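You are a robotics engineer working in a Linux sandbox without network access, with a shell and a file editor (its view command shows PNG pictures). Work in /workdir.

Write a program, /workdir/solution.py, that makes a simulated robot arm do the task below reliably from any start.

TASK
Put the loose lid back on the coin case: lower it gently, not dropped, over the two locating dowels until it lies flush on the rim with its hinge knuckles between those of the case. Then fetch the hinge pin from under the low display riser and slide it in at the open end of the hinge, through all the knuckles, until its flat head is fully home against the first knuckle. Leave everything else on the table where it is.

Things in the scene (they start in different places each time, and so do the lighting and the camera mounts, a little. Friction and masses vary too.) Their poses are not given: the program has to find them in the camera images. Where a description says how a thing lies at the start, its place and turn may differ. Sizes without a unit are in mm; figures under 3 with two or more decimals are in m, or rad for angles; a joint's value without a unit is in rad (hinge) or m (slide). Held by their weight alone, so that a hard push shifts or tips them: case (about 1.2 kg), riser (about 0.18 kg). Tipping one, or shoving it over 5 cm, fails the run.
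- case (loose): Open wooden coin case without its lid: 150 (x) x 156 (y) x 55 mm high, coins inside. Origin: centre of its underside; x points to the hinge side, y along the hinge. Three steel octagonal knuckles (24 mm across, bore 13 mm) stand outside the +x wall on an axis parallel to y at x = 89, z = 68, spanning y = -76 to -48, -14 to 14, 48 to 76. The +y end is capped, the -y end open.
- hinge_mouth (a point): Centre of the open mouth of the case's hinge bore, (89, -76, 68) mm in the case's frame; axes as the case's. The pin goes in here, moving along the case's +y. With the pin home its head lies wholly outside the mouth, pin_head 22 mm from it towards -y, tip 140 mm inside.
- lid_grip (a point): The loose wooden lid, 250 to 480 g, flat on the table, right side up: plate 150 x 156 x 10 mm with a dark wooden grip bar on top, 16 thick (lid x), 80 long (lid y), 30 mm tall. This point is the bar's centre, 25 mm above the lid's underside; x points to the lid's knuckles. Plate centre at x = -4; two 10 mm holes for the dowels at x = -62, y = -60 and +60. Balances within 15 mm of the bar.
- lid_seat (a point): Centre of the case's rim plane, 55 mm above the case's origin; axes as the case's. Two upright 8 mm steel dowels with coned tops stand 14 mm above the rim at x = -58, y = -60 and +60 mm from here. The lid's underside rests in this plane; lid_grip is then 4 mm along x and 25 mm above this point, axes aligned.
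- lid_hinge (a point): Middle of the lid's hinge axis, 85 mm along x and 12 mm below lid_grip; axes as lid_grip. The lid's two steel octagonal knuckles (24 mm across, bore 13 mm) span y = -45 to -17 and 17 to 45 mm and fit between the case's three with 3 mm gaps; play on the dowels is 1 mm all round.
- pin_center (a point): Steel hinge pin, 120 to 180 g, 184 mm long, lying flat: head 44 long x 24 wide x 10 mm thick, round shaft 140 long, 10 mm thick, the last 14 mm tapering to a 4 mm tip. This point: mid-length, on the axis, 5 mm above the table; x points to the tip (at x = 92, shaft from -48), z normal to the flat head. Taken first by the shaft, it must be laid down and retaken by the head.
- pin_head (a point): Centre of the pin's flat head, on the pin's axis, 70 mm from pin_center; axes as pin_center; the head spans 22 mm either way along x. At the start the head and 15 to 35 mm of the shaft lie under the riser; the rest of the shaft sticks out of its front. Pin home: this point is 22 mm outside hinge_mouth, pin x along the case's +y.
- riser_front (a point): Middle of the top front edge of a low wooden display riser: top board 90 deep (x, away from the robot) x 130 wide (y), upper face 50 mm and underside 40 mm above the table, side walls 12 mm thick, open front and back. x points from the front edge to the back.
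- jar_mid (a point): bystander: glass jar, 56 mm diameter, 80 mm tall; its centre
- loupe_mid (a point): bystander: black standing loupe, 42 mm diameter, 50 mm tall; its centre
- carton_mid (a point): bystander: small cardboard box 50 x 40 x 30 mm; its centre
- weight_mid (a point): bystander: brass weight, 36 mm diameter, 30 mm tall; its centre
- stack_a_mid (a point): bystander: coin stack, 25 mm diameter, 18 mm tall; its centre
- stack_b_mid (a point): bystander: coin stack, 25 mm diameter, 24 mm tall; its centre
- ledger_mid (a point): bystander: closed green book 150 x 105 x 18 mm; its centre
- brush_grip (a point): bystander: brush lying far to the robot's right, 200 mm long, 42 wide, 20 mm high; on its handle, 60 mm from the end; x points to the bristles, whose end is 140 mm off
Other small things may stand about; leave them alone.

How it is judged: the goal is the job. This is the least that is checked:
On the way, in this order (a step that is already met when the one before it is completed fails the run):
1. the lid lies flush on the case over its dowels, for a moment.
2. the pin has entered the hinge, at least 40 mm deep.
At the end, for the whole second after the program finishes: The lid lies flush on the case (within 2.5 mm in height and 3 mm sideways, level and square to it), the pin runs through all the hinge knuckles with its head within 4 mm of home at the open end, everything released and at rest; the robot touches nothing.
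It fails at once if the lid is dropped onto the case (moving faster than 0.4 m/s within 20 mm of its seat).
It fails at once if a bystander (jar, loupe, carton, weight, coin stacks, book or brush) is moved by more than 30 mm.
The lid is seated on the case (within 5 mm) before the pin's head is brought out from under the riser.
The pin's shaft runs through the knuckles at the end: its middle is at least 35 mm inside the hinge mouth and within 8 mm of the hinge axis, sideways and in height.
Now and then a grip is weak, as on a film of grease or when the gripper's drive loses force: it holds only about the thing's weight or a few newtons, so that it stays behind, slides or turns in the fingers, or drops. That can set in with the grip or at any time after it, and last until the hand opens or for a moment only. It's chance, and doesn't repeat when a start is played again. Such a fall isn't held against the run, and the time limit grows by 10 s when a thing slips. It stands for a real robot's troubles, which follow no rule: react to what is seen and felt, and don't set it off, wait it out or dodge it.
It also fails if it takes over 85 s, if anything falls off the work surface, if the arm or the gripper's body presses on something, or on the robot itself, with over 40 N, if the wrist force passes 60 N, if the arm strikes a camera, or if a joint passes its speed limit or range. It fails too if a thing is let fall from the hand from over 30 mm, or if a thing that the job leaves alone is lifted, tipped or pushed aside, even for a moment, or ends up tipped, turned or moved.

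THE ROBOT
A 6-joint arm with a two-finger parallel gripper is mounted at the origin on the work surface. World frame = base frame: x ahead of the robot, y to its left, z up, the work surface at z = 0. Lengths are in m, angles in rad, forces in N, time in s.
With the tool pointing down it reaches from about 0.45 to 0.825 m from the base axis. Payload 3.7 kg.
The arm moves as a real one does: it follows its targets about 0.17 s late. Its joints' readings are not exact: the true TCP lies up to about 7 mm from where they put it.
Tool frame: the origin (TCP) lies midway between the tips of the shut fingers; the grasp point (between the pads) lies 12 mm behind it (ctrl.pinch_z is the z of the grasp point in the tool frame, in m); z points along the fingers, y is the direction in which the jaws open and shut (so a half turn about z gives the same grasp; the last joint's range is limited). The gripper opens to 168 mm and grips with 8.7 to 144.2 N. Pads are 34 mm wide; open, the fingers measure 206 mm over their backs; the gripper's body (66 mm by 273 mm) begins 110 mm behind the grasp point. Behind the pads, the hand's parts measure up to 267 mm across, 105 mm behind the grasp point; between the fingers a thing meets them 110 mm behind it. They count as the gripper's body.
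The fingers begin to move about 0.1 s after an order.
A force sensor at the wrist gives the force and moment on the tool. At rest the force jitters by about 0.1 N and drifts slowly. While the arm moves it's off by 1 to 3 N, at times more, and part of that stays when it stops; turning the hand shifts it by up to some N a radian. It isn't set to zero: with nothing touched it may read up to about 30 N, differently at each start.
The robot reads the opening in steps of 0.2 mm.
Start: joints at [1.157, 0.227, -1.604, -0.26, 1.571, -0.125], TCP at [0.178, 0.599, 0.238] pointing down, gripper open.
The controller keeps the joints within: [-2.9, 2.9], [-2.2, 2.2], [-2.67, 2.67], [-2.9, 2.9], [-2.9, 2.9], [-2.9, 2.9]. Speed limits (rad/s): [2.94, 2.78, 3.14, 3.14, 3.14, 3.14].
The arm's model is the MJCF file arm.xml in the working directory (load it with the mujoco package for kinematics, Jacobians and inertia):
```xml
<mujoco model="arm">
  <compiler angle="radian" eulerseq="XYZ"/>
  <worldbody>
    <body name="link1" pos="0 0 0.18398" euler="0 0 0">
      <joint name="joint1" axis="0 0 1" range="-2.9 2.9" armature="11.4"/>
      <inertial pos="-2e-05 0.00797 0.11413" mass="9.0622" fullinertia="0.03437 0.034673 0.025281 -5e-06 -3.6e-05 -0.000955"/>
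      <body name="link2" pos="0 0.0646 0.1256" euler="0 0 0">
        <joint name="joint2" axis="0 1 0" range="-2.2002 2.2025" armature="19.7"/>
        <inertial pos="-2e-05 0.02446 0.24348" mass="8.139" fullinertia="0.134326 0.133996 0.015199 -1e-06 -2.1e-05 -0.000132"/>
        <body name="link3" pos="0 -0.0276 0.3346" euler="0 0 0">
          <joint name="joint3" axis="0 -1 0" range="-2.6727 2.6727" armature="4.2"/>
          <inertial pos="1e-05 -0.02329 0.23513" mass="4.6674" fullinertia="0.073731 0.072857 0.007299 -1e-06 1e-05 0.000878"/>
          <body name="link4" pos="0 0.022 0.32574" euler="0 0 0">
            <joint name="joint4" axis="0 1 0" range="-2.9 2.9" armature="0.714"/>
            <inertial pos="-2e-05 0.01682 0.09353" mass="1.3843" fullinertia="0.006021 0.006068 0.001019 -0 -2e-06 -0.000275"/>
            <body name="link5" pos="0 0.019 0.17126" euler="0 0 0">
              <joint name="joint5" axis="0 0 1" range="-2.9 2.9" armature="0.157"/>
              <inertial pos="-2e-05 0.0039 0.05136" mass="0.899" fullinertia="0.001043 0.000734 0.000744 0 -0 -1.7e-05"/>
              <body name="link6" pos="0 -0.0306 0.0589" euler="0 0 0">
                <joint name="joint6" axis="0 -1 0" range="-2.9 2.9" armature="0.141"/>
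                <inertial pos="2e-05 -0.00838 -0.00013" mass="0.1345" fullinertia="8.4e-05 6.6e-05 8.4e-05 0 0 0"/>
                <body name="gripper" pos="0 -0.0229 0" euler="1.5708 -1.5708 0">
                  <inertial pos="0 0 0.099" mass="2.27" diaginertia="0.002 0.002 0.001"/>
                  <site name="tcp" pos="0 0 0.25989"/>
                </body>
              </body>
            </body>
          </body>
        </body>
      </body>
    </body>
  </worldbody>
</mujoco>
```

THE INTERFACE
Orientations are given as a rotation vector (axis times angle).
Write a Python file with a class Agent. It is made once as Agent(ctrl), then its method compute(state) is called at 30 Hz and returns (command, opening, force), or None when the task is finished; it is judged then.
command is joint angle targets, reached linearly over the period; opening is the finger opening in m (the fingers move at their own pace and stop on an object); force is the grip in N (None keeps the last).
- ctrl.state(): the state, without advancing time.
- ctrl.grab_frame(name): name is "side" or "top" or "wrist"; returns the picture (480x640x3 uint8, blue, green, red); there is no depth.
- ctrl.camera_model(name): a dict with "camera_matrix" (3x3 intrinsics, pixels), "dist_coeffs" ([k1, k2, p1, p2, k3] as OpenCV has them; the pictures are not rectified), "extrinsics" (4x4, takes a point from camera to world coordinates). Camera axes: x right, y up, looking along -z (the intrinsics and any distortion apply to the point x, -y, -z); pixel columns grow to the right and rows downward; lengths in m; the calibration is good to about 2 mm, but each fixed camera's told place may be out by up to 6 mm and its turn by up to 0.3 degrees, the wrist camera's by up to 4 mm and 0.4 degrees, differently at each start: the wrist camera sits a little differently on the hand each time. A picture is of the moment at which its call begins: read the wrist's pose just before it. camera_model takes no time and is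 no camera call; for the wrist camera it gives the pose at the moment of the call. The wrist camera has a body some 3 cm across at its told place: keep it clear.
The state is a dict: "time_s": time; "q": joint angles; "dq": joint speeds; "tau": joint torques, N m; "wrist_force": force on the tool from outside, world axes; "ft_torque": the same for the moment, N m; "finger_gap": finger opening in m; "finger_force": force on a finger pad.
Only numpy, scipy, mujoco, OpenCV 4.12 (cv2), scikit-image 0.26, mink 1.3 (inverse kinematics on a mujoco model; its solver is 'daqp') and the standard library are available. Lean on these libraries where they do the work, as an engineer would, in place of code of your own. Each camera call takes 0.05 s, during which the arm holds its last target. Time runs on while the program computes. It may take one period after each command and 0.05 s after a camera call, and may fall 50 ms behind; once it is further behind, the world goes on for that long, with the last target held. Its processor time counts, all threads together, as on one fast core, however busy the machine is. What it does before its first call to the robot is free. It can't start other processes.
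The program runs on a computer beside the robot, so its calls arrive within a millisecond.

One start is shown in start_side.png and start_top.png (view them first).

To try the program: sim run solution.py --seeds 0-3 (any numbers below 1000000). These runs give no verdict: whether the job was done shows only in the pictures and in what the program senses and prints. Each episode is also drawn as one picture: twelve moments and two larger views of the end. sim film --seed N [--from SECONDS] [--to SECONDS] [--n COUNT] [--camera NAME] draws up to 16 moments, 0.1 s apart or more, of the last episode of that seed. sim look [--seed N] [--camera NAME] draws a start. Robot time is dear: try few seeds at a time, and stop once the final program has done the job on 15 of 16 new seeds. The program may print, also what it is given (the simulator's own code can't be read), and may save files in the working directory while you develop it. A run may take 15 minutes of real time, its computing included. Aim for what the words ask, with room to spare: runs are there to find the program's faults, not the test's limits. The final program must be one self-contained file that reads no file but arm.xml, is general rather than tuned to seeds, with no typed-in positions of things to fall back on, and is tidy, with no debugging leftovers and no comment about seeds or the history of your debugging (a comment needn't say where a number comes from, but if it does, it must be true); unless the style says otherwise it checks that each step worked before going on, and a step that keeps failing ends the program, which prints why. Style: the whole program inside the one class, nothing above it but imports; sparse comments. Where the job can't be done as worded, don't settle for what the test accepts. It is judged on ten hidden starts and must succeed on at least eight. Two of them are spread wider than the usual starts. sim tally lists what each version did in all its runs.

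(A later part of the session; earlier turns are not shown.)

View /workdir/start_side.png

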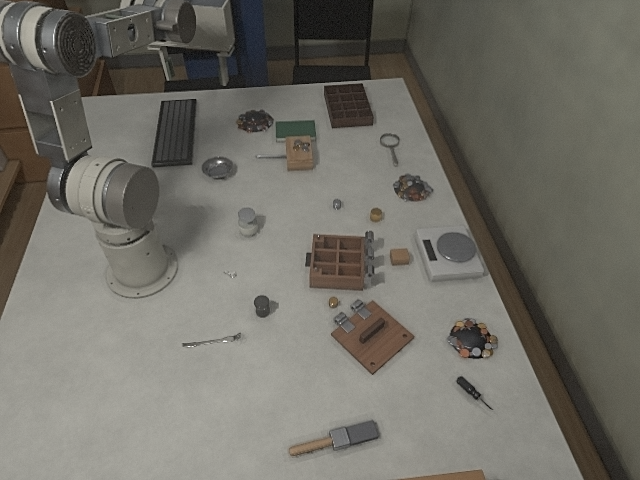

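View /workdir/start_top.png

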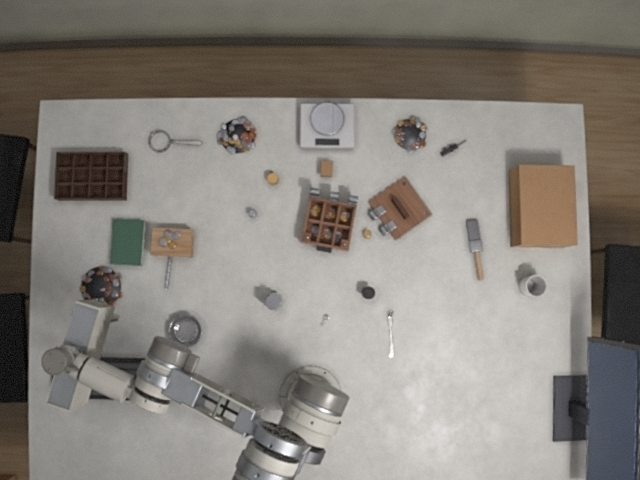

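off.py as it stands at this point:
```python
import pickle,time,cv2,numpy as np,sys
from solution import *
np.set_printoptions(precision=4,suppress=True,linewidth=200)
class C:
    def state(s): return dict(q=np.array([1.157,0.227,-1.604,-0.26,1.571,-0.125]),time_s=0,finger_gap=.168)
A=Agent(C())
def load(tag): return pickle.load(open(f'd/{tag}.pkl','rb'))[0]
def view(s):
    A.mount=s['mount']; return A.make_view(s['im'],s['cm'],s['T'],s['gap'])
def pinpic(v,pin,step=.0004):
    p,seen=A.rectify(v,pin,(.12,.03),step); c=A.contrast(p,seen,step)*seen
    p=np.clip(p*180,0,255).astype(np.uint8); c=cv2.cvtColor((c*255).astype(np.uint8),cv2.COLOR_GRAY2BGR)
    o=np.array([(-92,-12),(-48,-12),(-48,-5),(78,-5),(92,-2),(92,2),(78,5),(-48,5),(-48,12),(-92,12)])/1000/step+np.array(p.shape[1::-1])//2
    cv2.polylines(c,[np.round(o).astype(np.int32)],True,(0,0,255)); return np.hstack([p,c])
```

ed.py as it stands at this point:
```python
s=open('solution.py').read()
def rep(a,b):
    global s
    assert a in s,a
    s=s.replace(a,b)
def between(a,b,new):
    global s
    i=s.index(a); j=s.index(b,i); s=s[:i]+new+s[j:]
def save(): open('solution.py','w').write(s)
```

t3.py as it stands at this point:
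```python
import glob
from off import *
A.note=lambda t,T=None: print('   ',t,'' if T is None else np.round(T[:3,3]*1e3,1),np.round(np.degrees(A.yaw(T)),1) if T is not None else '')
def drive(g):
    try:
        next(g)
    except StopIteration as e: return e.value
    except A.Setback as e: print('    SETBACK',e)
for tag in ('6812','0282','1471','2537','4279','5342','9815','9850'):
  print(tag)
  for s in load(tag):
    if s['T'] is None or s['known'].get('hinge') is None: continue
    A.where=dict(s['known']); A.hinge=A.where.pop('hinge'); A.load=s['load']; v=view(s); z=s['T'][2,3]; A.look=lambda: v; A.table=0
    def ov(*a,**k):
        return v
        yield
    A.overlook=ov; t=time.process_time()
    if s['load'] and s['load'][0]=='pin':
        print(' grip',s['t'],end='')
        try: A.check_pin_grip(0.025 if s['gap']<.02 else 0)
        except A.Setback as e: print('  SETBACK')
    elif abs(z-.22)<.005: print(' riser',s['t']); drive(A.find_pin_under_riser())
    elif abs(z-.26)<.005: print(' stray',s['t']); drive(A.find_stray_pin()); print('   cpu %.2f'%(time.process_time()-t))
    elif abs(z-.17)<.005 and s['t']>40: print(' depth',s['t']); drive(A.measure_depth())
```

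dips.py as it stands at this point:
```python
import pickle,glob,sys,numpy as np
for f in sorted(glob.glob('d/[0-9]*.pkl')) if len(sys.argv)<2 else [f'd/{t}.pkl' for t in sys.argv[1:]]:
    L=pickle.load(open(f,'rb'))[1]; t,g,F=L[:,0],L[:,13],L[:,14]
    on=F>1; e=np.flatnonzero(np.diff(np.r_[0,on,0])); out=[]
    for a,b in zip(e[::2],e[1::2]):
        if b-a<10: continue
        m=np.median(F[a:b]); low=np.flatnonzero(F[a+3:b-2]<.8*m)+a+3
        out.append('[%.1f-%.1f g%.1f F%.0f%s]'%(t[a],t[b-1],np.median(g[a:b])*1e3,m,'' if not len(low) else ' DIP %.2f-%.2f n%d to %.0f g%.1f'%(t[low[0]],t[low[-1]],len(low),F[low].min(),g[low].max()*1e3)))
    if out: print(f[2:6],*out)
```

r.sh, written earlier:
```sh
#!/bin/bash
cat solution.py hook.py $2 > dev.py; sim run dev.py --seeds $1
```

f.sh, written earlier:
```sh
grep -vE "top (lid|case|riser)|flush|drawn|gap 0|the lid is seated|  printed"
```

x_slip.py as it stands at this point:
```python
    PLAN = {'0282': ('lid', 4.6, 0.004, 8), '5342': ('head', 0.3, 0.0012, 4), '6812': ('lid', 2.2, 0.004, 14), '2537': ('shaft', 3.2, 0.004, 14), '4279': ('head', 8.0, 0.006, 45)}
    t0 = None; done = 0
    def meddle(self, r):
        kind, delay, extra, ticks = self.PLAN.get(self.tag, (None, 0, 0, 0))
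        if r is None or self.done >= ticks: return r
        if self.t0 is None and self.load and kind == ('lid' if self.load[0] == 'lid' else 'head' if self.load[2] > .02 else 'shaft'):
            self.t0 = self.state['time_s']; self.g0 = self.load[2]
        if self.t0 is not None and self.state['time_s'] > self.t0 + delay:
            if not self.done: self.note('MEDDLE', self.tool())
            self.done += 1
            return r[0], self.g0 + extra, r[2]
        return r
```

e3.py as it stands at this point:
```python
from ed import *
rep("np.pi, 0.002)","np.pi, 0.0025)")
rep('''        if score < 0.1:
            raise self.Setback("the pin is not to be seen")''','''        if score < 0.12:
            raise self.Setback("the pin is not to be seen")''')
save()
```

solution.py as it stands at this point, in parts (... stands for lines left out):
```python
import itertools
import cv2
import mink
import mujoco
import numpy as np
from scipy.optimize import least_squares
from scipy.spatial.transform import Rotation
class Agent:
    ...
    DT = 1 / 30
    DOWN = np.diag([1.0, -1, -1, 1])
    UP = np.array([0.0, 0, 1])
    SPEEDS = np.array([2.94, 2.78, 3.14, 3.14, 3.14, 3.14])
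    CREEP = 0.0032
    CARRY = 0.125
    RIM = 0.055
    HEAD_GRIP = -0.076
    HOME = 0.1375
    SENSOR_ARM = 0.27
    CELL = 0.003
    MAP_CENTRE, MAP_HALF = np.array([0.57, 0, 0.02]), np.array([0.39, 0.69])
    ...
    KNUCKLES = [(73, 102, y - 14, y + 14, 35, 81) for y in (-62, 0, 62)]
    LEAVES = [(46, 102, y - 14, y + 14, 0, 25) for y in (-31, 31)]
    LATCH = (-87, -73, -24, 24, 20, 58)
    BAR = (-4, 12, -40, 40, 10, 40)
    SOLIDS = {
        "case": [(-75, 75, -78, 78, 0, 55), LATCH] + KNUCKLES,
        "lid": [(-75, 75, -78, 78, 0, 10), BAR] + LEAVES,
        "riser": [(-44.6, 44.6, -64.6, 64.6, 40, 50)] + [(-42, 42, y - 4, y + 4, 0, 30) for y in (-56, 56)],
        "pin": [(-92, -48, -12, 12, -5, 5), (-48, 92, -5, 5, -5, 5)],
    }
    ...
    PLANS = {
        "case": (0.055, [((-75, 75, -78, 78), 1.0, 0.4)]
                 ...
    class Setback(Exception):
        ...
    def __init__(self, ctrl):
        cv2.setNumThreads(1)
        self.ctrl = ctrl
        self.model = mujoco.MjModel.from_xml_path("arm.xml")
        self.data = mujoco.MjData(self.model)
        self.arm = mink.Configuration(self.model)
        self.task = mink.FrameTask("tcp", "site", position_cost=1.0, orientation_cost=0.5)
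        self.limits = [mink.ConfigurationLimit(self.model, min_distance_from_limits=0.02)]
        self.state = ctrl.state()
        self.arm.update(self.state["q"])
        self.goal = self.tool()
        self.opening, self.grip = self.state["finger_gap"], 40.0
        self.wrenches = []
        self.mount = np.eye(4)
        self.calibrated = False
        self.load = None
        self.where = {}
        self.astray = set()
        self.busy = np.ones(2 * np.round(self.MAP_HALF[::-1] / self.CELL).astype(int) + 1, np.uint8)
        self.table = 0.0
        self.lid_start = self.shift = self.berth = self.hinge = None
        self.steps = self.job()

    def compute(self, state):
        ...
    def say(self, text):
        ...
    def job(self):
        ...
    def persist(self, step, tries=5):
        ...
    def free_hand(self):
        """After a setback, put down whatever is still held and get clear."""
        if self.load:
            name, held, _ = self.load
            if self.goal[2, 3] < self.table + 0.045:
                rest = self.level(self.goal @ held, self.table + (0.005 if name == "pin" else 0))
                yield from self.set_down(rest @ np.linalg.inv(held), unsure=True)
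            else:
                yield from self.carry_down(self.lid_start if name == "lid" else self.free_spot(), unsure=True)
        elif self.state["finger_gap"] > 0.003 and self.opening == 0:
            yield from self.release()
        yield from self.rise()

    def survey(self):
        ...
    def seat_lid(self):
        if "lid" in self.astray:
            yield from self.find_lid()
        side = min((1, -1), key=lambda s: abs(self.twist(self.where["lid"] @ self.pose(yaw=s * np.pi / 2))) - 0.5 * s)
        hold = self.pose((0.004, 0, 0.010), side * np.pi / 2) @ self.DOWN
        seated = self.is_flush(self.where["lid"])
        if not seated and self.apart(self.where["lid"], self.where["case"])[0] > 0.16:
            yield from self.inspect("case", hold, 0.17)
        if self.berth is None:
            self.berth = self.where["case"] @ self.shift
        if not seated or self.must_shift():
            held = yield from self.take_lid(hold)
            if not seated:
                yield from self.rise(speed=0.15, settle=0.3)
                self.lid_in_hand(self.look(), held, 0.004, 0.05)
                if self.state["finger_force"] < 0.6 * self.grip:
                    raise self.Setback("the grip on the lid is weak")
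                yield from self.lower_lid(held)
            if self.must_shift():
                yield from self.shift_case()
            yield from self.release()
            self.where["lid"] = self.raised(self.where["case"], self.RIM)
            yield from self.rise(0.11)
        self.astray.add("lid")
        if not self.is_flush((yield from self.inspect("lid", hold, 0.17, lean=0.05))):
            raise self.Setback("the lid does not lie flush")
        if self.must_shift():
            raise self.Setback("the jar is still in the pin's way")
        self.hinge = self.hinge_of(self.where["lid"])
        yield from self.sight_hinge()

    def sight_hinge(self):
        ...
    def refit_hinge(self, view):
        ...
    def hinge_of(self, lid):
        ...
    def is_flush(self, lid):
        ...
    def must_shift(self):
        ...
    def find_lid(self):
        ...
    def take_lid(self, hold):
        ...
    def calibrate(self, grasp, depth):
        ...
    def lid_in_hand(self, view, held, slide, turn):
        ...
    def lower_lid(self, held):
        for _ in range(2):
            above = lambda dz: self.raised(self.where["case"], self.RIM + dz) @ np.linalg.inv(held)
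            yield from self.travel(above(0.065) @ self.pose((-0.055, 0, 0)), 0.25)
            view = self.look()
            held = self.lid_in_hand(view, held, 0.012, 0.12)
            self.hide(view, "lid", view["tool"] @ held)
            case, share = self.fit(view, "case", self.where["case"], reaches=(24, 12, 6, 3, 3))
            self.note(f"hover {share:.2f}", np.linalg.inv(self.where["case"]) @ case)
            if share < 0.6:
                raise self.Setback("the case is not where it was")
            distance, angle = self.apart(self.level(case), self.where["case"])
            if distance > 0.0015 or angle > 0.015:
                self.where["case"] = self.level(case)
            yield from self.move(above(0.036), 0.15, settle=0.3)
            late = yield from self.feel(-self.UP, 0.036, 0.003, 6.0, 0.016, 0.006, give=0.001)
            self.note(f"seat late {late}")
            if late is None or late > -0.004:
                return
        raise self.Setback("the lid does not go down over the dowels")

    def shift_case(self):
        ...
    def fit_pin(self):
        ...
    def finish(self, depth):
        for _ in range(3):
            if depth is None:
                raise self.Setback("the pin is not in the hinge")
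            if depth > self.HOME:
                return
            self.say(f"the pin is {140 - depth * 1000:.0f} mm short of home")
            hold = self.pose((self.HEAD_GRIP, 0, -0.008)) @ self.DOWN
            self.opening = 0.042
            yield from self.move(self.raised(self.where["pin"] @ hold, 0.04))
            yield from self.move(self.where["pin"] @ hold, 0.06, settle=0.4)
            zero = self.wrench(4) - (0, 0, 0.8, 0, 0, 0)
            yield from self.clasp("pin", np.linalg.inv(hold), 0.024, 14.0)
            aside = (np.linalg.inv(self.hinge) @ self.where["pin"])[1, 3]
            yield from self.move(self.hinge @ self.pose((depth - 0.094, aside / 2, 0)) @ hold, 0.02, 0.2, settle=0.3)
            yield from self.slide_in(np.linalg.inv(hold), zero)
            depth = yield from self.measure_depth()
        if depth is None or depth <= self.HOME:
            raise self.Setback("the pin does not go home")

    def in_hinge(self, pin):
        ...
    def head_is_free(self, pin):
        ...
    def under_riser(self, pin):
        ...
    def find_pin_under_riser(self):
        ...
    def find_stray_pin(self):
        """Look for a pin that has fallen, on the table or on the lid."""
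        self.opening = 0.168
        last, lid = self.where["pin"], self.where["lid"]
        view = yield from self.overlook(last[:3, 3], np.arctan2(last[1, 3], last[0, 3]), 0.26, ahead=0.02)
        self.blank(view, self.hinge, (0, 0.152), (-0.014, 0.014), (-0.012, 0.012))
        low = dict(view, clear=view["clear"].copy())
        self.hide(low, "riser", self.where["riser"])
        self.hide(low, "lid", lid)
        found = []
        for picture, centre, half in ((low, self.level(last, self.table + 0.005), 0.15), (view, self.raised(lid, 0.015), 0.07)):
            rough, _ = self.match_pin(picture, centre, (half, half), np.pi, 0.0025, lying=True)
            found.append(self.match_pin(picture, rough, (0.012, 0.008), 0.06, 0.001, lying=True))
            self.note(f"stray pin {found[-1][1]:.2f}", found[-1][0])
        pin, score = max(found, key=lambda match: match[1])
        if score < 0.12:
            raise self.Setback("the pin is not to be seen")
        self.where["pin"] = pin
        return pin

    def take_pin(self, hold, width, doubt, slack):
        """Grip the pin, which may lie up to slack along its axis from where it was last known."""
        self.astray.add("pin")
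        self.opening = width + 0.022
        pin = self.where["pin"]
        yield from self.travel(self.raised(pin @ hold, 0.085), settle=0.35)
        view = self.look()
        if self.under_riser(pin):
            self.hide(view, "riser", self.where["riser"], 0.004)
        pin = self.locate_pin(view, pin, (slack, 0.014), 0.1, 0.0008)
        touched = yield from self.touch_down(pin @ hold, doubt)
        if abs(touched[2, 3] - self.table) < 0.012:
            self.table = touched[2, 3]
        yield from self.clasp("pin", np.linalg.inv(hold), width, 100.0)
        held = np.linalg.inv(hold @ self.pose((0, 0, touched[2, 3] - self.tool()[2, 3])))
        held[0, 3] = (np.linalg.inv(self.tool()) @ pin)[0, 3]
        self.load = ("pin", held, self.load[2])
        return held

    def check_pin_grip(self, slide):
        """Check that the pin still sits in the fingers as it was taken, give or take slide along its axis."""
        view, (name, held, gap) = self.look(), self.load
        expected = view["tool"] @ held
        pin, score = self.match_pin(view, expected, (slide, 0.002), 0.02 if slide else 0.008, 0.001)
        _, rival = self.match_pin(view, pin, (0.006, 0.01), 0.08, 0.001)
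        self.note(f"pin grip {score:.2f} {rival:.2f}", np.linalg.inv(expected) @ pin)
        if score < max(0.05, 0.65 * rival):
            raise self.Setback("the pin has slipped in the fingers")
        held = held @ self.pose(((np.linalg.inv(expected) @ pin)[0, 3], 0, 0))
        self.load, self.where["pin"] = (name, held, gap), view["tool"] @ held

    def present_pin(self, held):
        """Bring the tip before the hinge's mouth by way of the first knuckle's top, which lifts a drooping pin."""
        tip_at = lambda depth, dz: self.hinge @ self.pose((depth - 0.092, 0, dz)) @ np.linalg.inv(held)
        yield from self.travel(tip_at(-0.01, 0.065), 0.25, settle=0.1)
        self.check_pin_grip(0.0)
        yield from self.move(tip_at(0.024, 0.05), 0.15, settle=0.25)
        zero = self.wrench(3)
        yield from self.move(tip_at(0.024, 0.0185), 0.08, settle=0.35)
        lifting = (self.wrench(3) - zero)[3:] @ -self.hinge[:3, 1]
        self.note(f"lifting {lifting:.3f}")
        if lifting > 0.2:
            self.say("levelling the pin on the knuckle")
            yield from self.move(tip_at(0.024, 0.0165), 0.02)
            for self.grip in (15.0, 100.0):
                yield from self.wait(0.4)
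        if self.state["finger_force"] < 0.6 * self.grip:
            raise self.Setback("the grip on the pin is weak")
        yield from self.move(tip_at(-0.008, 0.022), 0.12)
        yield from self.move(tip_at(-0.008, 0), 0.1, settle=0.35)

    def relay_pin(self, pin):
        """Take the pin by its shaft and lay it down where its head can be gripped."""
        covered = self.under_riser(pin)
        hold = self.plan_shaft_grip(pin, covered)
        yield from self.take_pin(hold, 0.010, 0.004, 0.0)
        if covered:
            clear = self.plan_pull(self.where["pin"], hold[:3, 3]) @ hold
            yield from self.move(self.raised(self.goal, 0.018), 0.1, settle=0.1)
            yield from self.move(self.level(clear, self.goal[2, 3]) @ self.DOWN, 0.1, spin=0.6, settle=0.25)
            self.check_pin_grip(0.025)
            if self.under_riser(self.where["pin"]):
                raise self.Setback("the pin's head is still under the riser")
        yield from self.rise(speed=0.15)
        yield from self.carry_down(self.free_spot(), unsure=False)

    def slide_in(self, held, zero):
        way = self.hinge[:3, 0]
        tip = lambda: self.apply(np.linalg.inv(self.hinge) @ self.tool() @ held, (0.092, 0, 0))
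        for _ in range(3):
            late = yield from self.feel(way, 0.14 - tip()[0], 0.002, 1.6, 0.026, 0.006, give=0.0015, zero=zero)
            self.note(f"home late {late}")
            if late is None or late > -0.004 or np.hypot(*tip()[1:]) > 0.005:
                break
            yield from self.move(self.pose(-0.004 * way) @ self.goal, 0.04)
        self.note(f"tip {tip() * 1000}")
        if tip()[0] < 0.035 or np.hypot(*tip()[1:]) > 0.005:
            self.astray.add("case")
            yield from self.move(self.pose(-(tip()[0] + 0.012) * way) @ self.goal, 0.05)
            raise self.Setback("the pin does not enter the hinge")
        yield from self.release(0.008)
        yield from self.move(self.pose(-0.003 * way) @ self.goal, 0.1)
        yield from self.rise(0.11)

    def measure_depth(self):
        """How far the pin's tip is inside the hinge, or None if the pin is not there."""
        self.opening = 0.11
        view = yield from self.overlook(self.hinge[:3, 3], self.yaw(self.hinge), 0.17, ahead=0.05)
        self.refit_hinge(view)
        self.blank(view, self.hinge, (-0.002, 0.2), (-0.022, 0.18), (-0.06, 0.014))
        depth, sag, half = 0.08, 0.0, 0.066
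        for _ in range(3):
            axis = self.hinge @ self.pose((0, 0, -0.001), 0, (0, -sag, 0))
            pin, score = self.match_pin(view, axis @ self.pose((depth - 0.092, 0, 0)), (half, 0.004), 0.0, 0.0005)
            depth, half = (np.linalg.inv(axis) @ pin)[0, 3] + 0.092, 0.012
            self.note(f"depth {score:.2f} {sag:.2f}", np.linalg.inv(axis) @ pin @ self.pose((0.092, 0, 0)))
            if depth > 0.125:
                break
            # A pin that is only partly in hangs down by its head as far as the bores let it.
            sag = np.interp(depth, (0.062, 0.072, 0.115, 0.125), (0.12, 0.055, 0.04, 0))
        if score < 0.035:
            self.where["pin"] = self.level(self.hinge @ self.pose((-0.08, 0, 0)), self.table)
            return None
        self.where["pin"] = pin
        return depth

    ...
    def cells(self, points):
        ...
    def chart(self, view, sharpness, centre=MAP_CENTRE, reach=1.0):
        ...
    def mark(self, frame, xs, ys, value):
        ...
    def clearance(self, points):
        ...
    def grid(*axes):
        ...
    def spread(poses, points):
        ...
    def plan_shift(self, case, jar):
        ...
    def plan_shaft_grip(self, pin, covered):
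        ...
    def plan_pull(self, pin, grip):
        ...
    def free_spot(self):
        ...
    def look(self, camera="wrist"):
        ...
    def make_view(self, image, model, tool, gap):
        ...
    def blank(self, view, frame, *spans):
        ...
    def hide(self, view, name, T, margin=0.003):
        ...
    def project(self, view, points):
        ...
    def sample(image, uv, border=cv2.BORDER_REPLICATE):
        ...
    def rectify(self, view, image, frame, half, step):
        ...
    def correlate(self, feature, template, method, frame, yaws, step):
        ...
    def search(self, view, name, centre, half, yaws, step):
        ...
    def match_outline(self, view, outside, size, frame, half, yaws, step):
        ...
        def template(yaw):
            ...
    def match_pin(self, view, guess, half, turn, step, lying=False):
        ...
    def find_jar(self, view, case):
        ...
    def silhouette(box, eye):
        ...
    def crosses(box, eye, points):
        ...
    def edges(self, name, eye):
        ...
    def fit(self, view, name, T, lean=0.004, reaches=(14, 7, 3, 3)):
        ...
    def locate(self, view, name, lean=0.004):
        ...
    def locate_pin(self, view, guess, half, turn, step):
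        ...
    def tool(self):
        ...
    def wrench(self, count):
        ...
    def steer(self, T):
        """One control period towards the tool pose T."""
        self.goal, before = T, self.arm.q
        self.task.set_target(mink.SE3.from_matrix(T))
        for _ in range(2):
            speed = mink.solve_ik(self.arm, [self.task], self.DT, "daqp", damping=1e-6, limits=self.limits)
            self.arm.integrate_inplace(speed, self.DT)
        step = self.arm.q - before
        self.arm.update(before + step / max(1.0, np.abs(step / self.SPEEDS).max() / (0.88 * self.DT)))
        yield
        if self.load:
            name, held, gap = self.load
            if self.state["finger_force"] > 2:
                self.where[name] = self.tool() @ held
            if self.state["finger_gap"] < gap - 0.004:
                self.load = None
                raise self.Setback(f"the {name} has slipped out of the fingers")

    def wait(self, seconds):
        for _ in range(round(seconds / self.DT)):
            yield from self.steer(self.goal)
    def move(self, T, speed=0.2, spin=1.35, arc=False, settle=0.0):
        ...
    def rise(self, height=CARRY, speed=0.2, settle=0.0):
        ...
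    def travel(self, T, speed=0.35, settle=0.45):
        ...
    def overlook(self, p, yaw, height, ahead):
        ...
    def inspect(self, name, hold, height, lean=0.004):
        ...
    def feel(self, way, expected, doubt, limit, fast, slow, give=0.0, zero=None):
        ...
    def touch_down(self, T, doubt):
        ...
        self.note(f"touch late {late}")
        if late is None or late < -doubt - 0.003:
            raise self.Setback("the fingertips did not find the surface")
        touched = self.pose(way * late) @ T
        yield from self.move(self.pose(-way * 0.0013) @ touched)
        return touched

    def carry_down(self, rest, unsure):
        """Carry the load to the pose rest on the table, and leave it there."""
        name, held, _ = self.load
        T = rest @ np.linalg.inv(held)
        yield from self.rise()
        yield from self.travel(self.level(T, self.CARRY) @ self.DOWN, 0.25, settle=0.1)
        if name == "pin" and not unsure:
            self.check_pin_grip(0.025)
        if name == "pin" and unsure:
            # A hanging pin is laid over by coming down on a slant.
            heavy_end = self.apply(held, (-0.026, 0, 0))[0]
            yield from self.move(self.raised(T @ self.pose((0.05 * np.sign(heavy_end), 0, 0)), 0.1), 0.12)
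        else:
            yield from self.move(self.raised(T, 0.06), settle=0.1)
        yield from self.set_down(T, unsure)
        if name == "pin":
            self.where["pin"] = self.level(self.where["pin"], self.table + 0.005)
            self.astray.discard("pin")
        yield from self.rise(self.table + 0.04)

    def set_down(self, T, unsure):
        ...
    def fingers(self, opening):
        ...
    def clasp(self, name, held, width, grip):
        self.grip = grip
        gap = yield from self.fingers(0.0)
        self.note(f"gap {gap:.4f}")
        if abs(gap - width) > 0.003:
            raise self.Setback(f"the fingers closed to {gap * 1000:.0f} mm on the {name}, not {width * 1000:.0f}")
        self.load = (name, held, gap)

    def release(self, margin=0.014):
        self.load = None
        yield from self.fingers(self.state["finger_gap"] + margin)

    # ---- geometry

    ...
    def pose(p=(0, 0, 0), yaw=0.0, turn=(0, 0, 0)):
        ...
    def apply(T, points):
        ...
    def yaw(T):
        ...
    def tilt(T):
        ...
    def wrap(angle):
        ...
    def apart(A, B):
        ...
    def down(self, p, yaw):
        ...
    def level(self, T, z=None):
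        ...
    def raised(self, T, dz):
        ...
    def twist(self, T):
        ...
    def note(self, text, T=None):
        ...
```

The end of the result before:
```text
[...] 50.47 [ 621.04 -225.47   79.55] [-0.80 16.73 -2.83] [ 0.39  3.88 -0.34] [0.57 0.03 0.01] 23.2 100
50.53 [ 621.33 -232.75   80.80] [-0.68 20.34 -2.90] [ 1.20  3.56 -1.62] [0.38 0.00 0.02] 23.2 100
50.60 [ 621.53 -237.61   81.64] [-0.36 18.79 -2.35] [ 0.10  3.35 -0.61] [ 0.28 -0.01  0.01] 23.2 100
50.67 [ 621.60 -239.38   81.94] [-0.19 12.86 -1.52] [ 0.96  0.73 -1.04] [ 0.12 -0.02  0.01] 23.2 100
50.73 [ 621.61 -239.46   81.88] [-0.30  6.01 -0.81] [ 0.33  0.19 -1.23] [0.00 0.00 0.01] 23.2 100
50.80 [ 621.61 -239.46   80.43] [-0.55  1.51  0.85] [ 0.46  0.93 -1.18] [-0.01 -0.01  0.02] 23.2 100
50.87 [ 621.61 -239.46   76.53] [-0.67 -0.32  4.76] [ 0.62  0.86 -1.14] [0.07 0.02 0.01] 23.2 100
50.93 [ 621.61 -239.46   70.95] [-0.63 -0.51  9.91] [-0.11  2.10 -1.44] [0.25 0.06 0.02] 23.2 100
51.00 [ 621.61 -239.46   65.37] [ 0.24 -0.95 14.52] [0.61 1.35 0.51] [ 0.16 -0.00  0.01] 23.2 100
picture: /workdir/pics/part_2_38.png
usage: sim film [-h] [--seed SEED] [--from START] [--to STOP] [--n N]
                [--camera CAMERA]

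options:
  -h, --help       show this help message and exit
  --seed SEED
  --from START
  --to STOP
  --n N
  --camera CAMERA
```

```bash
cd /workdir && python - <<'EOF'
from off import *
S=load('4279'); s=[s for s in S if s['t']>56][0]; v=view(s); H=s['known']['hinge']
A.blank(v,H,(-0.002, 0.2), (-0.022, 0.18), (-0.06, 0.014))
for sag in np.arange(0,.7,.04):
    ax=H@A.pose((0,0,-.001),0,(0,-sag,0)); p,sc=A.match_pin(v,ax@A.pose((.03-.092,0,0)),(.04,.006),0.02,.0005); print('%.2f %.3f'%(sag,sc),(np.linalg.inv(ax)@p)[:3,3]*1e3+(92,0,0))
S=[s for s in S if s['t']>56]
cv2.imwrite('m.png',np.hstack([s['im'],cv2.resize(cv2.imread('pics/part_2_38.png'),None,fx=1,fy=1)[:480]]) if cv2.imread('pics/part_2_38.png').shape[0]>=480 else s['im'])
EOF
ls -t pics | head -4
```

View /workdir/m.png

```text
0.00 0.194 [54.  3.  0.]
0.04 0.210 [51.  3.  0.]
0.08 0.237 [47.  3. -0.]
0.12 0.258 [44.  3.  0.]
0.16 0.265 [41.5  2.5  0. ]
0.20 0.282 [34.5  2.5  0. ]
0.24 0.318 [29.   2.5  0. ]
0.28 0.328 [24.5  2.5  0. ]
0.32 0.322 [20.  2.  0.]
0.36 0.321 [15.5  2.   0. ]
0.40 0.324 [11.  2.  0.]
0.44 0.337 [5.  1.5 0. ]
0.48 0.344 [-1.5  1.5  0. ]
0.52 0.335 [-8.5  1.5  0. ]
0.56 0.324 [-5.   0.5 -0. ]
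0.60 0.290 [-5.   0.5  0. ]
0.64 0.293 [2.5 0.  0. ]
0.68 0.287 [-10.  -1.  -0.]
part_2_38.png
film_30_38.png
film_30_1.png
part_1_38.png
```

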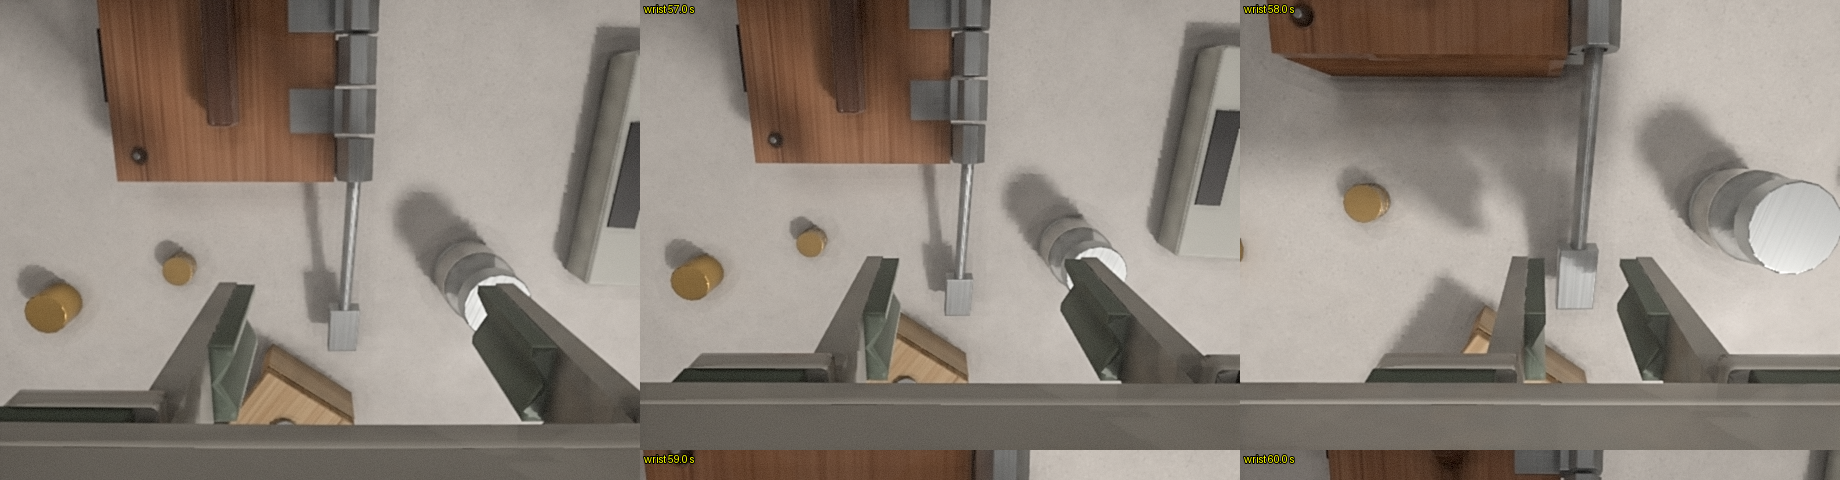

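```bash
cd /workdir && cat > e6.py <<'EOF'
from ed import *
between('''        depth, sag, half = 0.08, 0.0, 0.066''','''        if score < 0.035:''',
'''        matches = []
        for depth in np.arange(0.014, 0.145, 0.006):
            # A pin that is only partly in hangs down by its head as far as the bores let it.
            sag = np.interp(depth, (0.018, 0.042, 0.062, 0.072, 0.115, 0.125), (0.36, 0.13, 0.12, 0.055, 0.04, 0))
            axis = self.hinge @ self.pose((0, 0, -0.001), 0, (0, -sag, 0))
            pin, score = self.match_pin(view, axis @ self.pose((depth - 0.092, 0, 0)), (0.0035, 0.004), 0.0, 0.0005)
            matches.append((score, pin, (np.linalg.inv(axis) @ pin)[0, 3] + 0.092))
        score, pin, depth = max(matches, key=lambda match: match[0])
        self.note(f"depth {score:.2f} {depth * 1000:.1f}", np.linalg.inv(self.hinge) @ pin)
''')
between('''            hold = self.pose((self.HEAD_GRIP, 0, -0.008)) @ self.DOWN
            self.opening = 0.042''','''            zero = self.wrench(4) - (0''','''            pin = self.where["pin"]
            below = min(0.008, self.apply(pin, (-0.093, 0, 0))[2] - self.table - 0.004)
            hold = self.pose((self.HEAD_GRIP, 0, -below)) @ self.DOWN
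            self.opening = 0.042
            yield from self.move(self.raised(pin @ hold, 0.04))
            yield from self.move(pin @ hold, 0.06, settle=0.4)
''')
rep('''aside = (np.linalg.inv(self.hinge) @ self.where["pin"])[1, 3]''','''aside = (np.linalg.inv(self.hinge) @ pin)[1, 3]''')
save()
EOF
python e6.py; python t3.py | grep -E "depth [01]\.|^[0-9]"; sed -i "s/'4279': ('head', 8.0, 0.006, 45)/'4279': ('in', 0.062, 0.006, 45), '9850': ('in', 0.024, 0.006, 45)/" x_slip.py; python - <<'EOF'
s=open('x_slip.py').read()
s=s.replace("        if self.t0 is None and self.load and kind ==","""        if kind == 'in' and self.t0 is None and self.load and self.load[0] == 'pin' and self.load[2] > .02:
            tip = self.apply(np.linalg.inv(self.hinge) @ self.where['pin'], (.092, 0, 0))
            if tip[0] > delay and np.hypot(*tip[1:]) < .005: self.t0 = self.state['time_s'] - 1; self.g0 = self.load[2]
        if self.t0 is None and self.load and kind ==""")
open('x_slip.py','w').write(s)
EOF
./r.sh 29,38 x_slip.py | ./f.sh | grep -vE "case [01]|held|hover|jar|mount|touch"
```

```text
6812
    depth 0.08 139.0 [47.  -0.5 -1. ] -0.0
0282
    depth 0.10 139.5 [47.5 -0.  -1. ] -0.0
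1471
    depth 0.10 140.5 [48.5  0.  -1. ] 0.0
2537
    depth 0.12 139.0 [47.  1. -1.] -0.0
4279
    depth 0.30 16.0 [-71.1   1.5 -27.8] 0.0
    depth 0.30 16.5 [-70.7   1.5 -27.6] 0.0
    depth 0.29 16.5 [-70.7   1.5 -27.6] 0.0
    depth 0.30 16.5 [-70.7   1.5 -27.6] -0.0
5342
    depth 0.12 140.0 [48.   0.5 -1. ] 0.0
9815
    depth 0.11 141.5 [49.5  0.5 -1. ] -0.0
9850
    depth 0.12 139.5 [47.5  1.  -1. ] 0.0
seed 29: stopped at 85.00 s: out of time (85.0 s, 1.1 s of it while the program computed)
  peaks (forces smoothed over 0.04 s; joint_speed as a share of its limit): {'wrist_N': 22.99, 'joint_speed': 0.79}
    TAG 9850
      8.4 s     lid 0.91  [ 629.6 -232.2   -3.2] [  0.23  -0.18 143.41]
     21.6 s     seat late -0.002360804513891125
     23.4 s     lid 0.89  [ 405.7 -104.1   52.2] [ 0.45  0.21 -6.1 ]
     24.6 s     lid 0.85  [ 407.  -102.9   53. ] [ 0.11 -0.07 -6.11]
     26.6 s     riser 1.00  [600.8 223.5  -5.3] [ 0.04  0.06 17.04]
     26.6 s     pin 0.18  [538.5 206.9  -0.3] [   0.      0.   -153.53]
     27.8 s     pin 0.16  [538.5 206.9  -0.3] [   0.      0.   -154.34]
     31.1 s     pull [-0.0853  0.05   -0.3142] cost 0.105
     33.0 s     pin grip 0.26 0.26  [-4. -1.  0.] [-0.  0. -0.]
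     33.8 s     spot [ 0.45   -0.325   1.4642] room 0.064
     36.0 s     pin grip 0.34 0.34  [-0. -1.  0.] [-0.  0.  0.]
     39.6 s     laid late 5.635520348939993e-05
     43.3 s     pin 0.40  [ 450.6 -328.5    1.6] [ 0.    0.   83.87]
     47.6 s     pin grip 0.33 0.35  [-0.  1. -0.] [ 0.    0.   -0.46]
     48.2 s     pin grip 0.33 0.35  [0. 1. 0.] [-0.  0. -0.]
     49.9 s     lifting -0.015
     52.7 s     MEDDLE  [ 472.2 -330.1   61.2] [180.   -0.   83.9]
     54.4 s  trying again: the pin has slipped out of the fingers
     56.3 s     lid 0.88  [ 406.1 -103.1   52.5] [ 0.2  -0.09 -6.06]
     56.3 s     depth 0.21 23.5  [-64.6   3.  -23.9] [  0.   -19.53   0.  ]
     56.3 s  the pin is 116 mm short of home
     68.6 s     home late -0.0013970200225697643
     68.6 s     tip [138.8196  -0.2782   5.8173]
     71.7 s  trying again: the pin does not enter the hinge
     71.7 s     spot [ 0.45   -0.325   1.4651] room 0.064
     78.4 s     lid 0.86  [ 406.9 -102.8   52.7] [ 0.08 -0.09 -5.89]
     79.4 s     pin 0.40  [ 450.6 -325.8    1.6] [ 0.    0.   83.95]
     83.8 s     pin grip 0.34 0.35  [0. 0. 0.] [ 0.    0.   -0.46]
     84.3 s     pin grip 0.34 0.35  [-0.  0.  0.] [ 0.    0.   -0.46]
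seed 38: ran (67.53 s, 1.37 s of it while the program computed)
  peaks (forces smoothed over 0.04 s; joint_speed as a share of its limit): {'wrist_N': 18.26, 'joint_speed': 0.78}
    TAG 4279
      7.9 s     lid 0.92  [601.5 246.4  -3.6] [  -0.05   -0.23 -161.89]
     20.7 s     seat late -0.0016460001034110869
     22.5 s     lid 0.88  [521.4   7.   51. ] [-0.76  0.08  2.3 ]
     23.6 s     lid 0.80  [522.5   8.5  51.4] [0.17 0.19 2.32]
     25.7 s     riser 1.00  [ 556.5 -301.9   -4.1] [  0.14   0.01 -33.06]
     25.7 s     pin 0.15  [ 500.1 -263.8    0.9] [  0.     0.   146.94]
     26.9 s     pin 0.14  [ 498.8 -265.8    0.9] [  0.     0.   144.49]
     30.4 s     pull [-0.0759 -0.07    0.4712] cost 0.149
     32.3 s     pin grip 0.25 0.25  [-4. -1.  0.] [-0.  0. -0.]
     33.2 s     spot [ 0.405  -0.34    1.6113] room 0.064
     34.4 s     pin grip 0.29 0.30  [ 0. -1.  0.] [ 0.    0.   -1.15]
     37.9 s     laid late -3.341989709393367e-05
     41.5 s     pin 0.30  [ 406.2 -344.2    1.8] [ 0.    0.   92.31]
     45.9 s     pin grip 0.35 0.36  [0. 1. 0.] [-0.  0.  0.]
     47.3 s     pin grip 0.34 0.35  [0. 1. 0.] [-0.  0. -0.]
     49.0 s     lifting 0.022
     53.2 s     MEDDLE  [ 618.8 -169.5   59.9] [180.     0.    92.32]
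     54.9 s  trying again: the pin has slipped out of the fingers
     56.8 s     lid 0.84  [521.9   8.1  51.2] [ 0.08 -0.06  2.38]
     56.8 s     depth 0.28 63.5  [-28.3   0.5  -4.4] [ 0.   -6.88 -0.  ]
     56.8 s  the pin is 77 mm short of home
     63.8 s     home late -0.0026307574134551287
     63.8 s     tip [137.6837   0.0539   0.2021]
     65.8 s     lid 0.86  [521.8   8.5  51.3] [ 0.2  -0.07  2.57]
     65.8 s     depth 0.10 139.5  [47.5 -0.5 -1. ] [ 0.  0. -0.]
     65.8 s  the pin is home
2 run
```

```bash
cd /workdir && cat > e7.py <<'EOF'
from ed import *
rep('''        if tip()[0] < 0.035 or np.hypot(*tip()[1:]) > 0.005:
''','''        if tip()[0] < 0.035:
''')
rep('''        for _ in range(2):
            above = lambda dz: self.raised(self.where["case"], self.RIM + dz) @ np.linalg.inv(held)
''','''        above = lambda dz: self.raised(self.where["case"], self.RIM + dz) @ np.linalg.inv(held)
        for _ in range(2):
            yield from self.rise(0.11)
''')
rep('''        yield from self.travel(tip_at(-0.01, 0.065), 0.25, settle=0.1)
        self.check_pin_grip(0.0)
        yield from self.move(tip_at(0.024, 0.05), 0.15, settle=0.25)
        zero''','''        yield from self.travel(tip_at(0.024, 0.065), 0.25, settle=0.35)
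        self.check_pin_grip(0.0)
        zero''')
rep('''tip_at(0.024, 0.0185), 0.08,''','''tip_at(0.024, 0.0185), 0.09,''')
rep('''        if self.state["finger_force"] < 0.6 * self.grip:
            raise self.Setback("the grip on the pin is weak")
''','''        self.check_force("pin")
''')
rep('''                if self.state["finger_force"] < 0.6 * self.grip:
                    raise self.Setback("the grip on the lid is weak")
''','''                self.check_force("lid")
''')
rep('''        view, (name, held, gap) = self.look(), self.load
''','''        self.check_force("pin")
        view, (name, held, gap) = self.look(), self.load
''')
rep('''    def release(self, margin''','''    def check_force(self, name):
        if self.state["finger_force"] < 0.7 * self.grip:
            raise self.Setback(f"the grip on the {name} is weak")

    def release(self, margin''')
save()
EOF
python e7.py; cat > t6.py <<'EOF'
from off import *
A.note=lambda t,T=None: print('   ',t,'' if T is None else np.round(T[:3,3]*1e3,1),np.round(np.degrees(A.yaw(T)),1) if T is not None else '')
for tag in ('6812','0282','1471','2537','4279','5342','9815','9850'):
  for s in load(tag):
    if s['T'] is None or s['known'].get('hinge') is None: continue
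    v=view(s)
    if s['load'] and s['load'][0]=='pin' and s['gap']>.02:
        E=s['T']@s['load'][1]
        print(tag,s['t'],['%.2f'%A.match_pin(v,E@A.pose((-.076,0,0),0,(0,a,0))@A.pose((.076,0,0)),(0,.002),.008,.001)[1] for a in (0,.07,.15,.25,.35,.5,.7)])
    if abs(s['T'][2,3]-.22)<.005:
        A.where=dict(s['known']); A.hinge=A.where.pop('hinge'); A.table=-.004
        def ov(*a,**k):
            return view(s)
            yield
        A.overlook=ov
        for f in (A.find_pin_under_riser,A.find_stray_pin):
            try: next(f())
            except StopIteration: pass
            except A.Setback as e: print('SETBACK',e)
EOF
python t6.py
```

```text
    riser 1.00 [ 534.5 -428.9   -5.2] -30.1
    pin 0.17 [ 480.4 -405.8   -0.2] 147.2
    stray pin 0.17 [ 482.5 -407.1    1. ] 147.2
    stray pin 0.10 [476.3 -81.   67.1] -86.0
6812 65.1333 ['0.35', '0.34', '0.35', '0.34', '0.32', '0.20', '0.14']
6812 65.8833 ['0.29', '0.27', '0.28', '0.26', '0.25', '0.15', '0.10']
    riser 1.00 [538.8 369.5  -4.8] 20.3
    pin 0.19 [484.7 340.5   0.2] -170.4
    stray pin 0.19 [483.3 340.3   1. ] -170.4
    stray pin 0.06 [512.1  51.9  66.3] 108.8
0282 64.7917 ['0.34', '0.36', '0.37', '0.36', '0.38', '0.31', '0.19']
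0282 65.575 ['0.29', '0.30', '0.33', '0.32', '0.34', '0.27', '0.15']
    riser 1.00 [ 661.2 -240.5   -5.3] 21.8
    pin 0.19 [ 597.2 -270.    -0.3] -146.0
    stray pin 0.19 [ 597.2 -270.     1. ] -146.0
    stray pin 0.00 [638.6 105.8  66.5] 84.8
1471 52.6667 ['0.33', '0.33', '0.35', '0.35', '0.33', '0.19', '0.14']
1471 53.6833 ['0.33', '0.32', '0.34', '0.34', '0.31', '0.18', '0.12']
    riser 1.00 [ 562.8 -340.1   -4. ] -33.7
    pin 0.20 [ 499.6 -308.     1. ] 150.3
    stray pin 0.20 [ 499.8 -307.6    1. ] 150.3
    stray pin 0.09 [543.4  76.5  66.9] 84.2
2537 41.6083 ['0.29', '0.32', '0.33', '0.35', '0.36', '0.31', '0.19']
    riser 1.00 [ 556.5 -301.9   -4.1] -33.1
    pin 0.15 [ 500.1 -263.8    0.9] 146.9
    stray pin 0.15 [ 498.5 -266.3    1. ] 144.7
    stray pin 0.04 [540.4  54.3  66. ] -87.4
4279 45.9333 ['0.35', '0.38', '0.38', '0.37', '0.36', '0.26', '0.15']
4279 47.2833 ['0.34', '0.37', '0.37', '0.36', '0.34', '0.21', '0.12']
    riser 1.00 [609.  233.4  -3.6] -38.5
    pin 0.23 [551.4 283.8   1.4] 149.6
    stray pin 0.23 [551.3 285.6   1. ] 150.1
    stray pin -0.00 [573.8 -55.6  66.4] -81.2
5342 61.325 ['0.31', '0.33', '0.36', '0.38', '0.40', '0.37', '0.22']
    riser 1.00 [ 636.3 -262.6   -4.8] -4.5
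    pin 0.19 [ 579.  -247.2    0.2] 174.1
    stray pin 0.19 [ 581.9 -255.2    1. ] 171.3
    stray pin 0.13 [631.7 -32.5  66.2] -94.6
9815 54.725 ['0.31', '0.33', '0.35', '0.36', '0.35', '0.25', '0.14']
9815 55.7417 ['0.24', '0.26', '0.28', '0.28', '0.27', '0.17', '0.14']
    riser 1.00 [600.8 223.5  -5.3] 17.0
    pin 0.18 [538.5 206.9  -0.3] -153.5
    stray pin 0.18 [539.8 207.6   1. ] -153.5
    stray pin 0.01 [345.9 -27.2  67.2] 11.6
9850 47.6333 ['0.33', '0.35', '0.36', '0.36', '0.36', '0.26', '0.19']
9850 48.2167 ['0.33', '0.35', '0.36', '0.36', '0.36', '0.24', '0.18']
9850 83.75 ['0.34', '0.34', '0.36', '0.36', '0.33', '0.23', '0.17']
```

```bash
cd /workdir && cat > e8.py <<'EOF'
from ed import *
rep('''                raise self.Setback(f"the {name} has slipped out of the fingers")
''','''                raise self.Setback(f"the {name} has slipped out of the fingers")
            if name == "pin" and self.trusted and self.where[name][2, 3] > self.table + 0.035:
                if not self.in_hinge(self.where[name]):
                    self.check_force(name)
''')
rep('''        self.load = (name, held, gap)

    def check_force''','''        self.load, self.trusted = (name, held, gap), True

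    def check_force''')
rep('''        self.load = None
        self.where = {}''','''        self.load, self.trusted = None, False
        self.where = {}''')
between('''        if self.load:
            name, held, _ = self.load
            if self.goal[2, 3] < self.table + 0.045:''','''        elif self.state["finger_gap"] > 0.003 and''','''        self.trusted = False
        if self.load:
            name, held, _ = self.load
            if self.goal[2, 3] < self.table + 0.045:
                rest = self.level(self.goal @ held, self.table + (0.005 if name == "pin" else 0))
                yield from self.set_down(rest @ np.linalg.inv(held), unsure=True)
            else:
                places = [self.lid_start] if name == "lid" else [self.pin_start, self.free_spot()]
                yield from self.carry_down(min(places, key=lambda T: self.apart(T, self.where[name])[0]), unsure=True)
''')
rep("self.lid_start = self.shift =","self.lid_start = self.pin_start = self.shift =")
rep('''        self.load = ("pin", held, self.load[2])
        return held
''','''        self.load, self.pin_start = ("pin", held, self.load[2]), self.level(pin, self.table + 0.005)
        return held
''')
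rep('''                raise self.Setback("the pin's head is still under the riser")
''','''                raise self.Setback("the pin's head is still under the riser")
            self.pin_start = self.level(self.where["pin"], self.table + 0.005)
''')
rep('''        _, rival = self.match_pin(view, pin, (0.006, 0.01), 0.08, 0.001)
''','''        rival = 0.65 * self.match_pin(view, pin, (0.006, 0.01), 0.08, 0.001)[1]
        if not slide:
            hanging = expected @ self.pose((self.HEAD_GRIP, 0, 0), 0, (0, 0.7, 0)) @ self.pose((-self.HEAD_GRIP, 0, 0))
            rival = max(rival, self.match_pin(view, hanging, (0, 0.002), 0.008, 0.001)[1])
''')
rep("max(0.05, 0.65 * rival)","max(0.05, rival)")
rep('''        for picture, centre, half in ((low, self.level(last, self.table + 0.005), 0.15), (view, self.raised(lid, 0.015), 0.07)):
            rough, _ = self.match_pin(picture, centre, (half, half), np.pi, 0.0025, lying=True)
            found.append(self.match_pin(picture, rough, (0.012, 0.008), 0.06, 0.001, lying=True))
''','''        for picture, centre, half, weight in ((low, self.level(last, self.table + 0.005), 0.15, 1.0),
                                              (view, self.raised(lid, 0.015), 0.07, 0.7)):
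            rough, _ = self.match_pin(picture, centre, (half, half), np.pi, 0.0025, lying=True)
            pin, score = self.match_pin(picture, rough, (0.012, 0.008), 0.06, 0.001, lying=True)
            found.append((pin, weight * score))
''')
rep("        if score < 0.12:\n","        if score < 0.1:\n")
save()
EOF
python e8.py; grep -n "def carry_down" -A 22 solution.py
cat > x_weak.py <<'EOF'
    # weak hold emulated by opening the fingers to just touch: (kind, delay, opening, ticks)
    PLAN = {'5342': ('head', 0.45, 0.02402, 45), '2537': ('shaft', 2.5, 0.0099, 30)}
    t0 = None; done = 0
    def meddle(self, r):
        kind, delay, gap, ticks = self.PLAN.get(self.tag, (None, 0, 0, 0))
        if r is None or self.done >= ticks: return r
        if self.t0 is None and self.load and kind == ('lid' if self.load[0] == 'lid' else 'head' if self.load[2] > .02 else 'shaft'):
            self.t0 = self.state['time_s']
        if self.t0 is not None and self.state['time_s'] > self.t0 + delay:
            if not self.done: self.say('MEDDLE')
            self.done += 1
            return r[0], max(gap, r[1]), r[2]
        return r
EOF
./r.sh 0,48 x_weak.py | ./f.sh | grep -vE "case [01]|held|hover|jar|mount|touch"; python dips.py 5342 2537
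```

```text
969:    def carry_down(self, rest, unsure):
970-        """Carry the load to the pose rest on the table, and leave it there."""
971-        name, held, _ = self.load
972-        T = rest @ np.linalg.inv(held)
973-        yield from self.rise()
974-        yield from self.travel(self.level(T, self.CARRY) @ self.DOWN, 0.25, settle=0.1)
975-        if name == "pin" and not unsure:
976-            self.check_pin_grip(0.025)
977-        if name == "pin" and unsure:
978-            # A hanging pin is laid over by coming down on a slant.
979-            heavy_end = self.apply(held, (-0.026, 0, 0))[0]
980-            yield from self.move(self.raised(T @ self.pose((0.05 * np.sign(heavy_end), 0, 0)), 0.1), 0.12)
981-        else:
982-            yield from self.move(self.raised(T, 0.06), settle=0.1)
983-        yield from self.set_down(T, unsure)
984-        if name == "pin":
985-            self.where["pin"] = self.level(self.where["pin"], self.table + 0.005)
986-            self.astray.discard("pin")
987-        yield from self.rise(self.table + 0.04)
988-
989-    def set_down(self, T, unsure):
990-        """Lower the load to T and let go. One that may hang askew is held loosely, so that it can turn flat."""
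991-        path = (T - self.goal)[:3, 3]
seed 0: ran (69.26 s, 2.21 s of it while the program computed)
  peaks (forces smoothed over 0.04 s; joint_speed as a share of its limit): {'wrist_N': 17.53, 'joint_speed': 0.77}
    TAG 5342
      6.5 s     lid 0.92  [ 489.9 -380.8   -4.2] [ -0.15   0.47 -18.98]
     17.7 s     seat late -0.0014421480027553904
     19.5 s     lid 0.90  [547.  -66.9  51.7] [ -0.08   0.02 -11.94]
     20.6 s     lid 0.83  [548.8 -65.5  52.9] [  0.07   0.26 -12.06]
     23.3 s     riser 1.00  [608.9 233.4  -3.7] [  0.04  -0.1  -38.52]
     23.3 s     pin 0.23  [551.2 285.5   1.3] [  0.     0.   150.92]
     24.5 s     pin 0.24  [551.6 286.2   1.3] [  0.     0.   150.92]
     28.4 s     pull [-0.072  0.     0.   ] cost 0.000
     30.0 s     pin grip 0.19 0.12  [-0. -1.  0.] [ 0.    0.   -1.15]
     30.8 s     spot [ 0.72   -0.265   0.9676] room 0.063
     33.5 s     pin grip 0.25 0.16  [-0.  0.  0.] [-0.  0.  0.]
     37.4 s     laid late 0.0007969976445394433
     41.0 s     pin 0.40  [ 717.5 -269.1    0.7] [ 0.    0.   55.42]
     44.8 s  MEDDLE
     44.9 s  trying again: the grip on the pin is weak
     44.9 s     spot [ 0.72   -0.265   0.9676] room 0.063
     46.4 s  trying again: the pin has slipped out of the fingers
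     48.9 s     stray pin 0.39  [ 710.6 -275.3    1. ] [ 0.    0.   55.43]
     48.9 s     stray pin 0.06  [ 534.2 -139.8   66.7] [  0.    0.  -17.2]
     51.6 s     pin 0.38  [ 711.8 -279.1    1. ] [ 0.    0.   56.25]
     55.9 s     pin grip 0.34 0.23  [-0.  0.  0.] [-0.  0.  0.]
     56.9 s     pin grip 0.27 0.19  [ 0. -0.  0.] [0. 0. 0.]
     57.9 s     lifting 0.005
     65.6 s     home late -0.00014016742820735506
     65.6 s     tip [139.843    0.0881   0.0047]
     67.6 s     lid 0.85  [548.  -65.6  53. ] [  0.24   0.22 -12.03]
     67.6 s     depth 0.12 140.5  [48.5  0.5 -1. ] [0. 0. 0.]
     67.6 s  the pin is home
seed 48: ran (66.66 s, 2.21 s of it while the program computed)
  peaks (forces smoothed over 0.04 s; joint_speed as a share of its limit): {'wrist_N': 25.85, 'joint_speed': 0.77}
    TAG 2537
      6.4 s     lid 0.98  [451.1 302.7  -6.1] [ -0.29   0.26 -31.98]
     17.5 s     seat late -0.0011405471519905439
     19.3 s     lid 0.89  [616.8  53.5  51.9] [-0.07  0.09  3.65]
     20.4 s     lid 0.83  [617.6  54.6  51.6] [0.14 0.33 3.67]
     22.4 s     riser 1.00  [ 562.8 -340.1   -3.9] [  0.02  -0.05 -33.71]
     22.4 s     pin 0.20  [ 499.6 -308.1    1.1] [  0.     0.   150.34]
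     23.6 s     pin 0.19  [ 500.8 -306.     1.1] [  0.     0.   150.34]
     27.3 s     pull [-0.079  0.     0.   ] cost 0.000
     28.9 s     pin grip 0.20 0.13  [ 1. -0.  0.] [-0.  0. -0.]
     29.8 s     spot [0.465  0.035  1.6349] room 0.066
     29.8 s  MEDDLE
     29.9 s  trying again: the grip on the pin is weak
     29.9 s     spot [0.465  0.035  1.6349] room 0.066
     30.9 s  trying again: the pin has slipped out of the fingers
     32.9 s     stray pin 0.37  [ 412.4 -245.9    1.6] [  0.     0.   154.31]
     32.9 s     stray pin 0.05  [544.7  43.2  66.9] [  0.     0.   -90.03]
     35.1 s     pin 0.35  [ 411.  -248.8    1.6] [  0.     0.   157.58]
     39.8 s     spot [0.465  0.035  1.6349] room 0.066
     41.4 s     pin grip 0.16 0.11  [-0.  0.  0.] [-0.  0. -0.]
     44.8 s     laid late -0.00041323671930643124
     48.4 s     pin 0.40  [463.8  42.9   2.3] [ 0.    0.   94.51]
     52.8 s     pin grip 0.34 0.23  [-0. -0.  0.] [ 0.    0.   -0.46]
     54.3 s     pin grip 0.30 0.20  [ 0. -1.  0.] [-0.  0. -0.]
     55.4 s     lifting 0.004
     63.0 s     home late -0.0009651981239117979
     63.0 s     tip [138.999    0.1661  -0.2418]
     65.0 s     lid 0.87  [617.9  55.   53.7] [ 0.3  -0.16  3.79]
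     65.0 s     depth 0.12 138.5  [46.5  1.  -1. ] [0. 0. 0.]
     65.0 s  the pin is home
2 run
5342 [11.1-17.8 g15.8 F70] [28.3-37.5 g8.7 F100] [44.2-44.9 g23.4 F100] [54.8-65.7 g23.4 F100]
2537 [10.3-17.6 g15.8 F70] [27.2-30.0 g8.7 F100 DIP 29.92-29.92 n1 to 14 g9.5] [38.8-44.9 g8.7 F100] [51.6-63.1 g23.4 F100]
```

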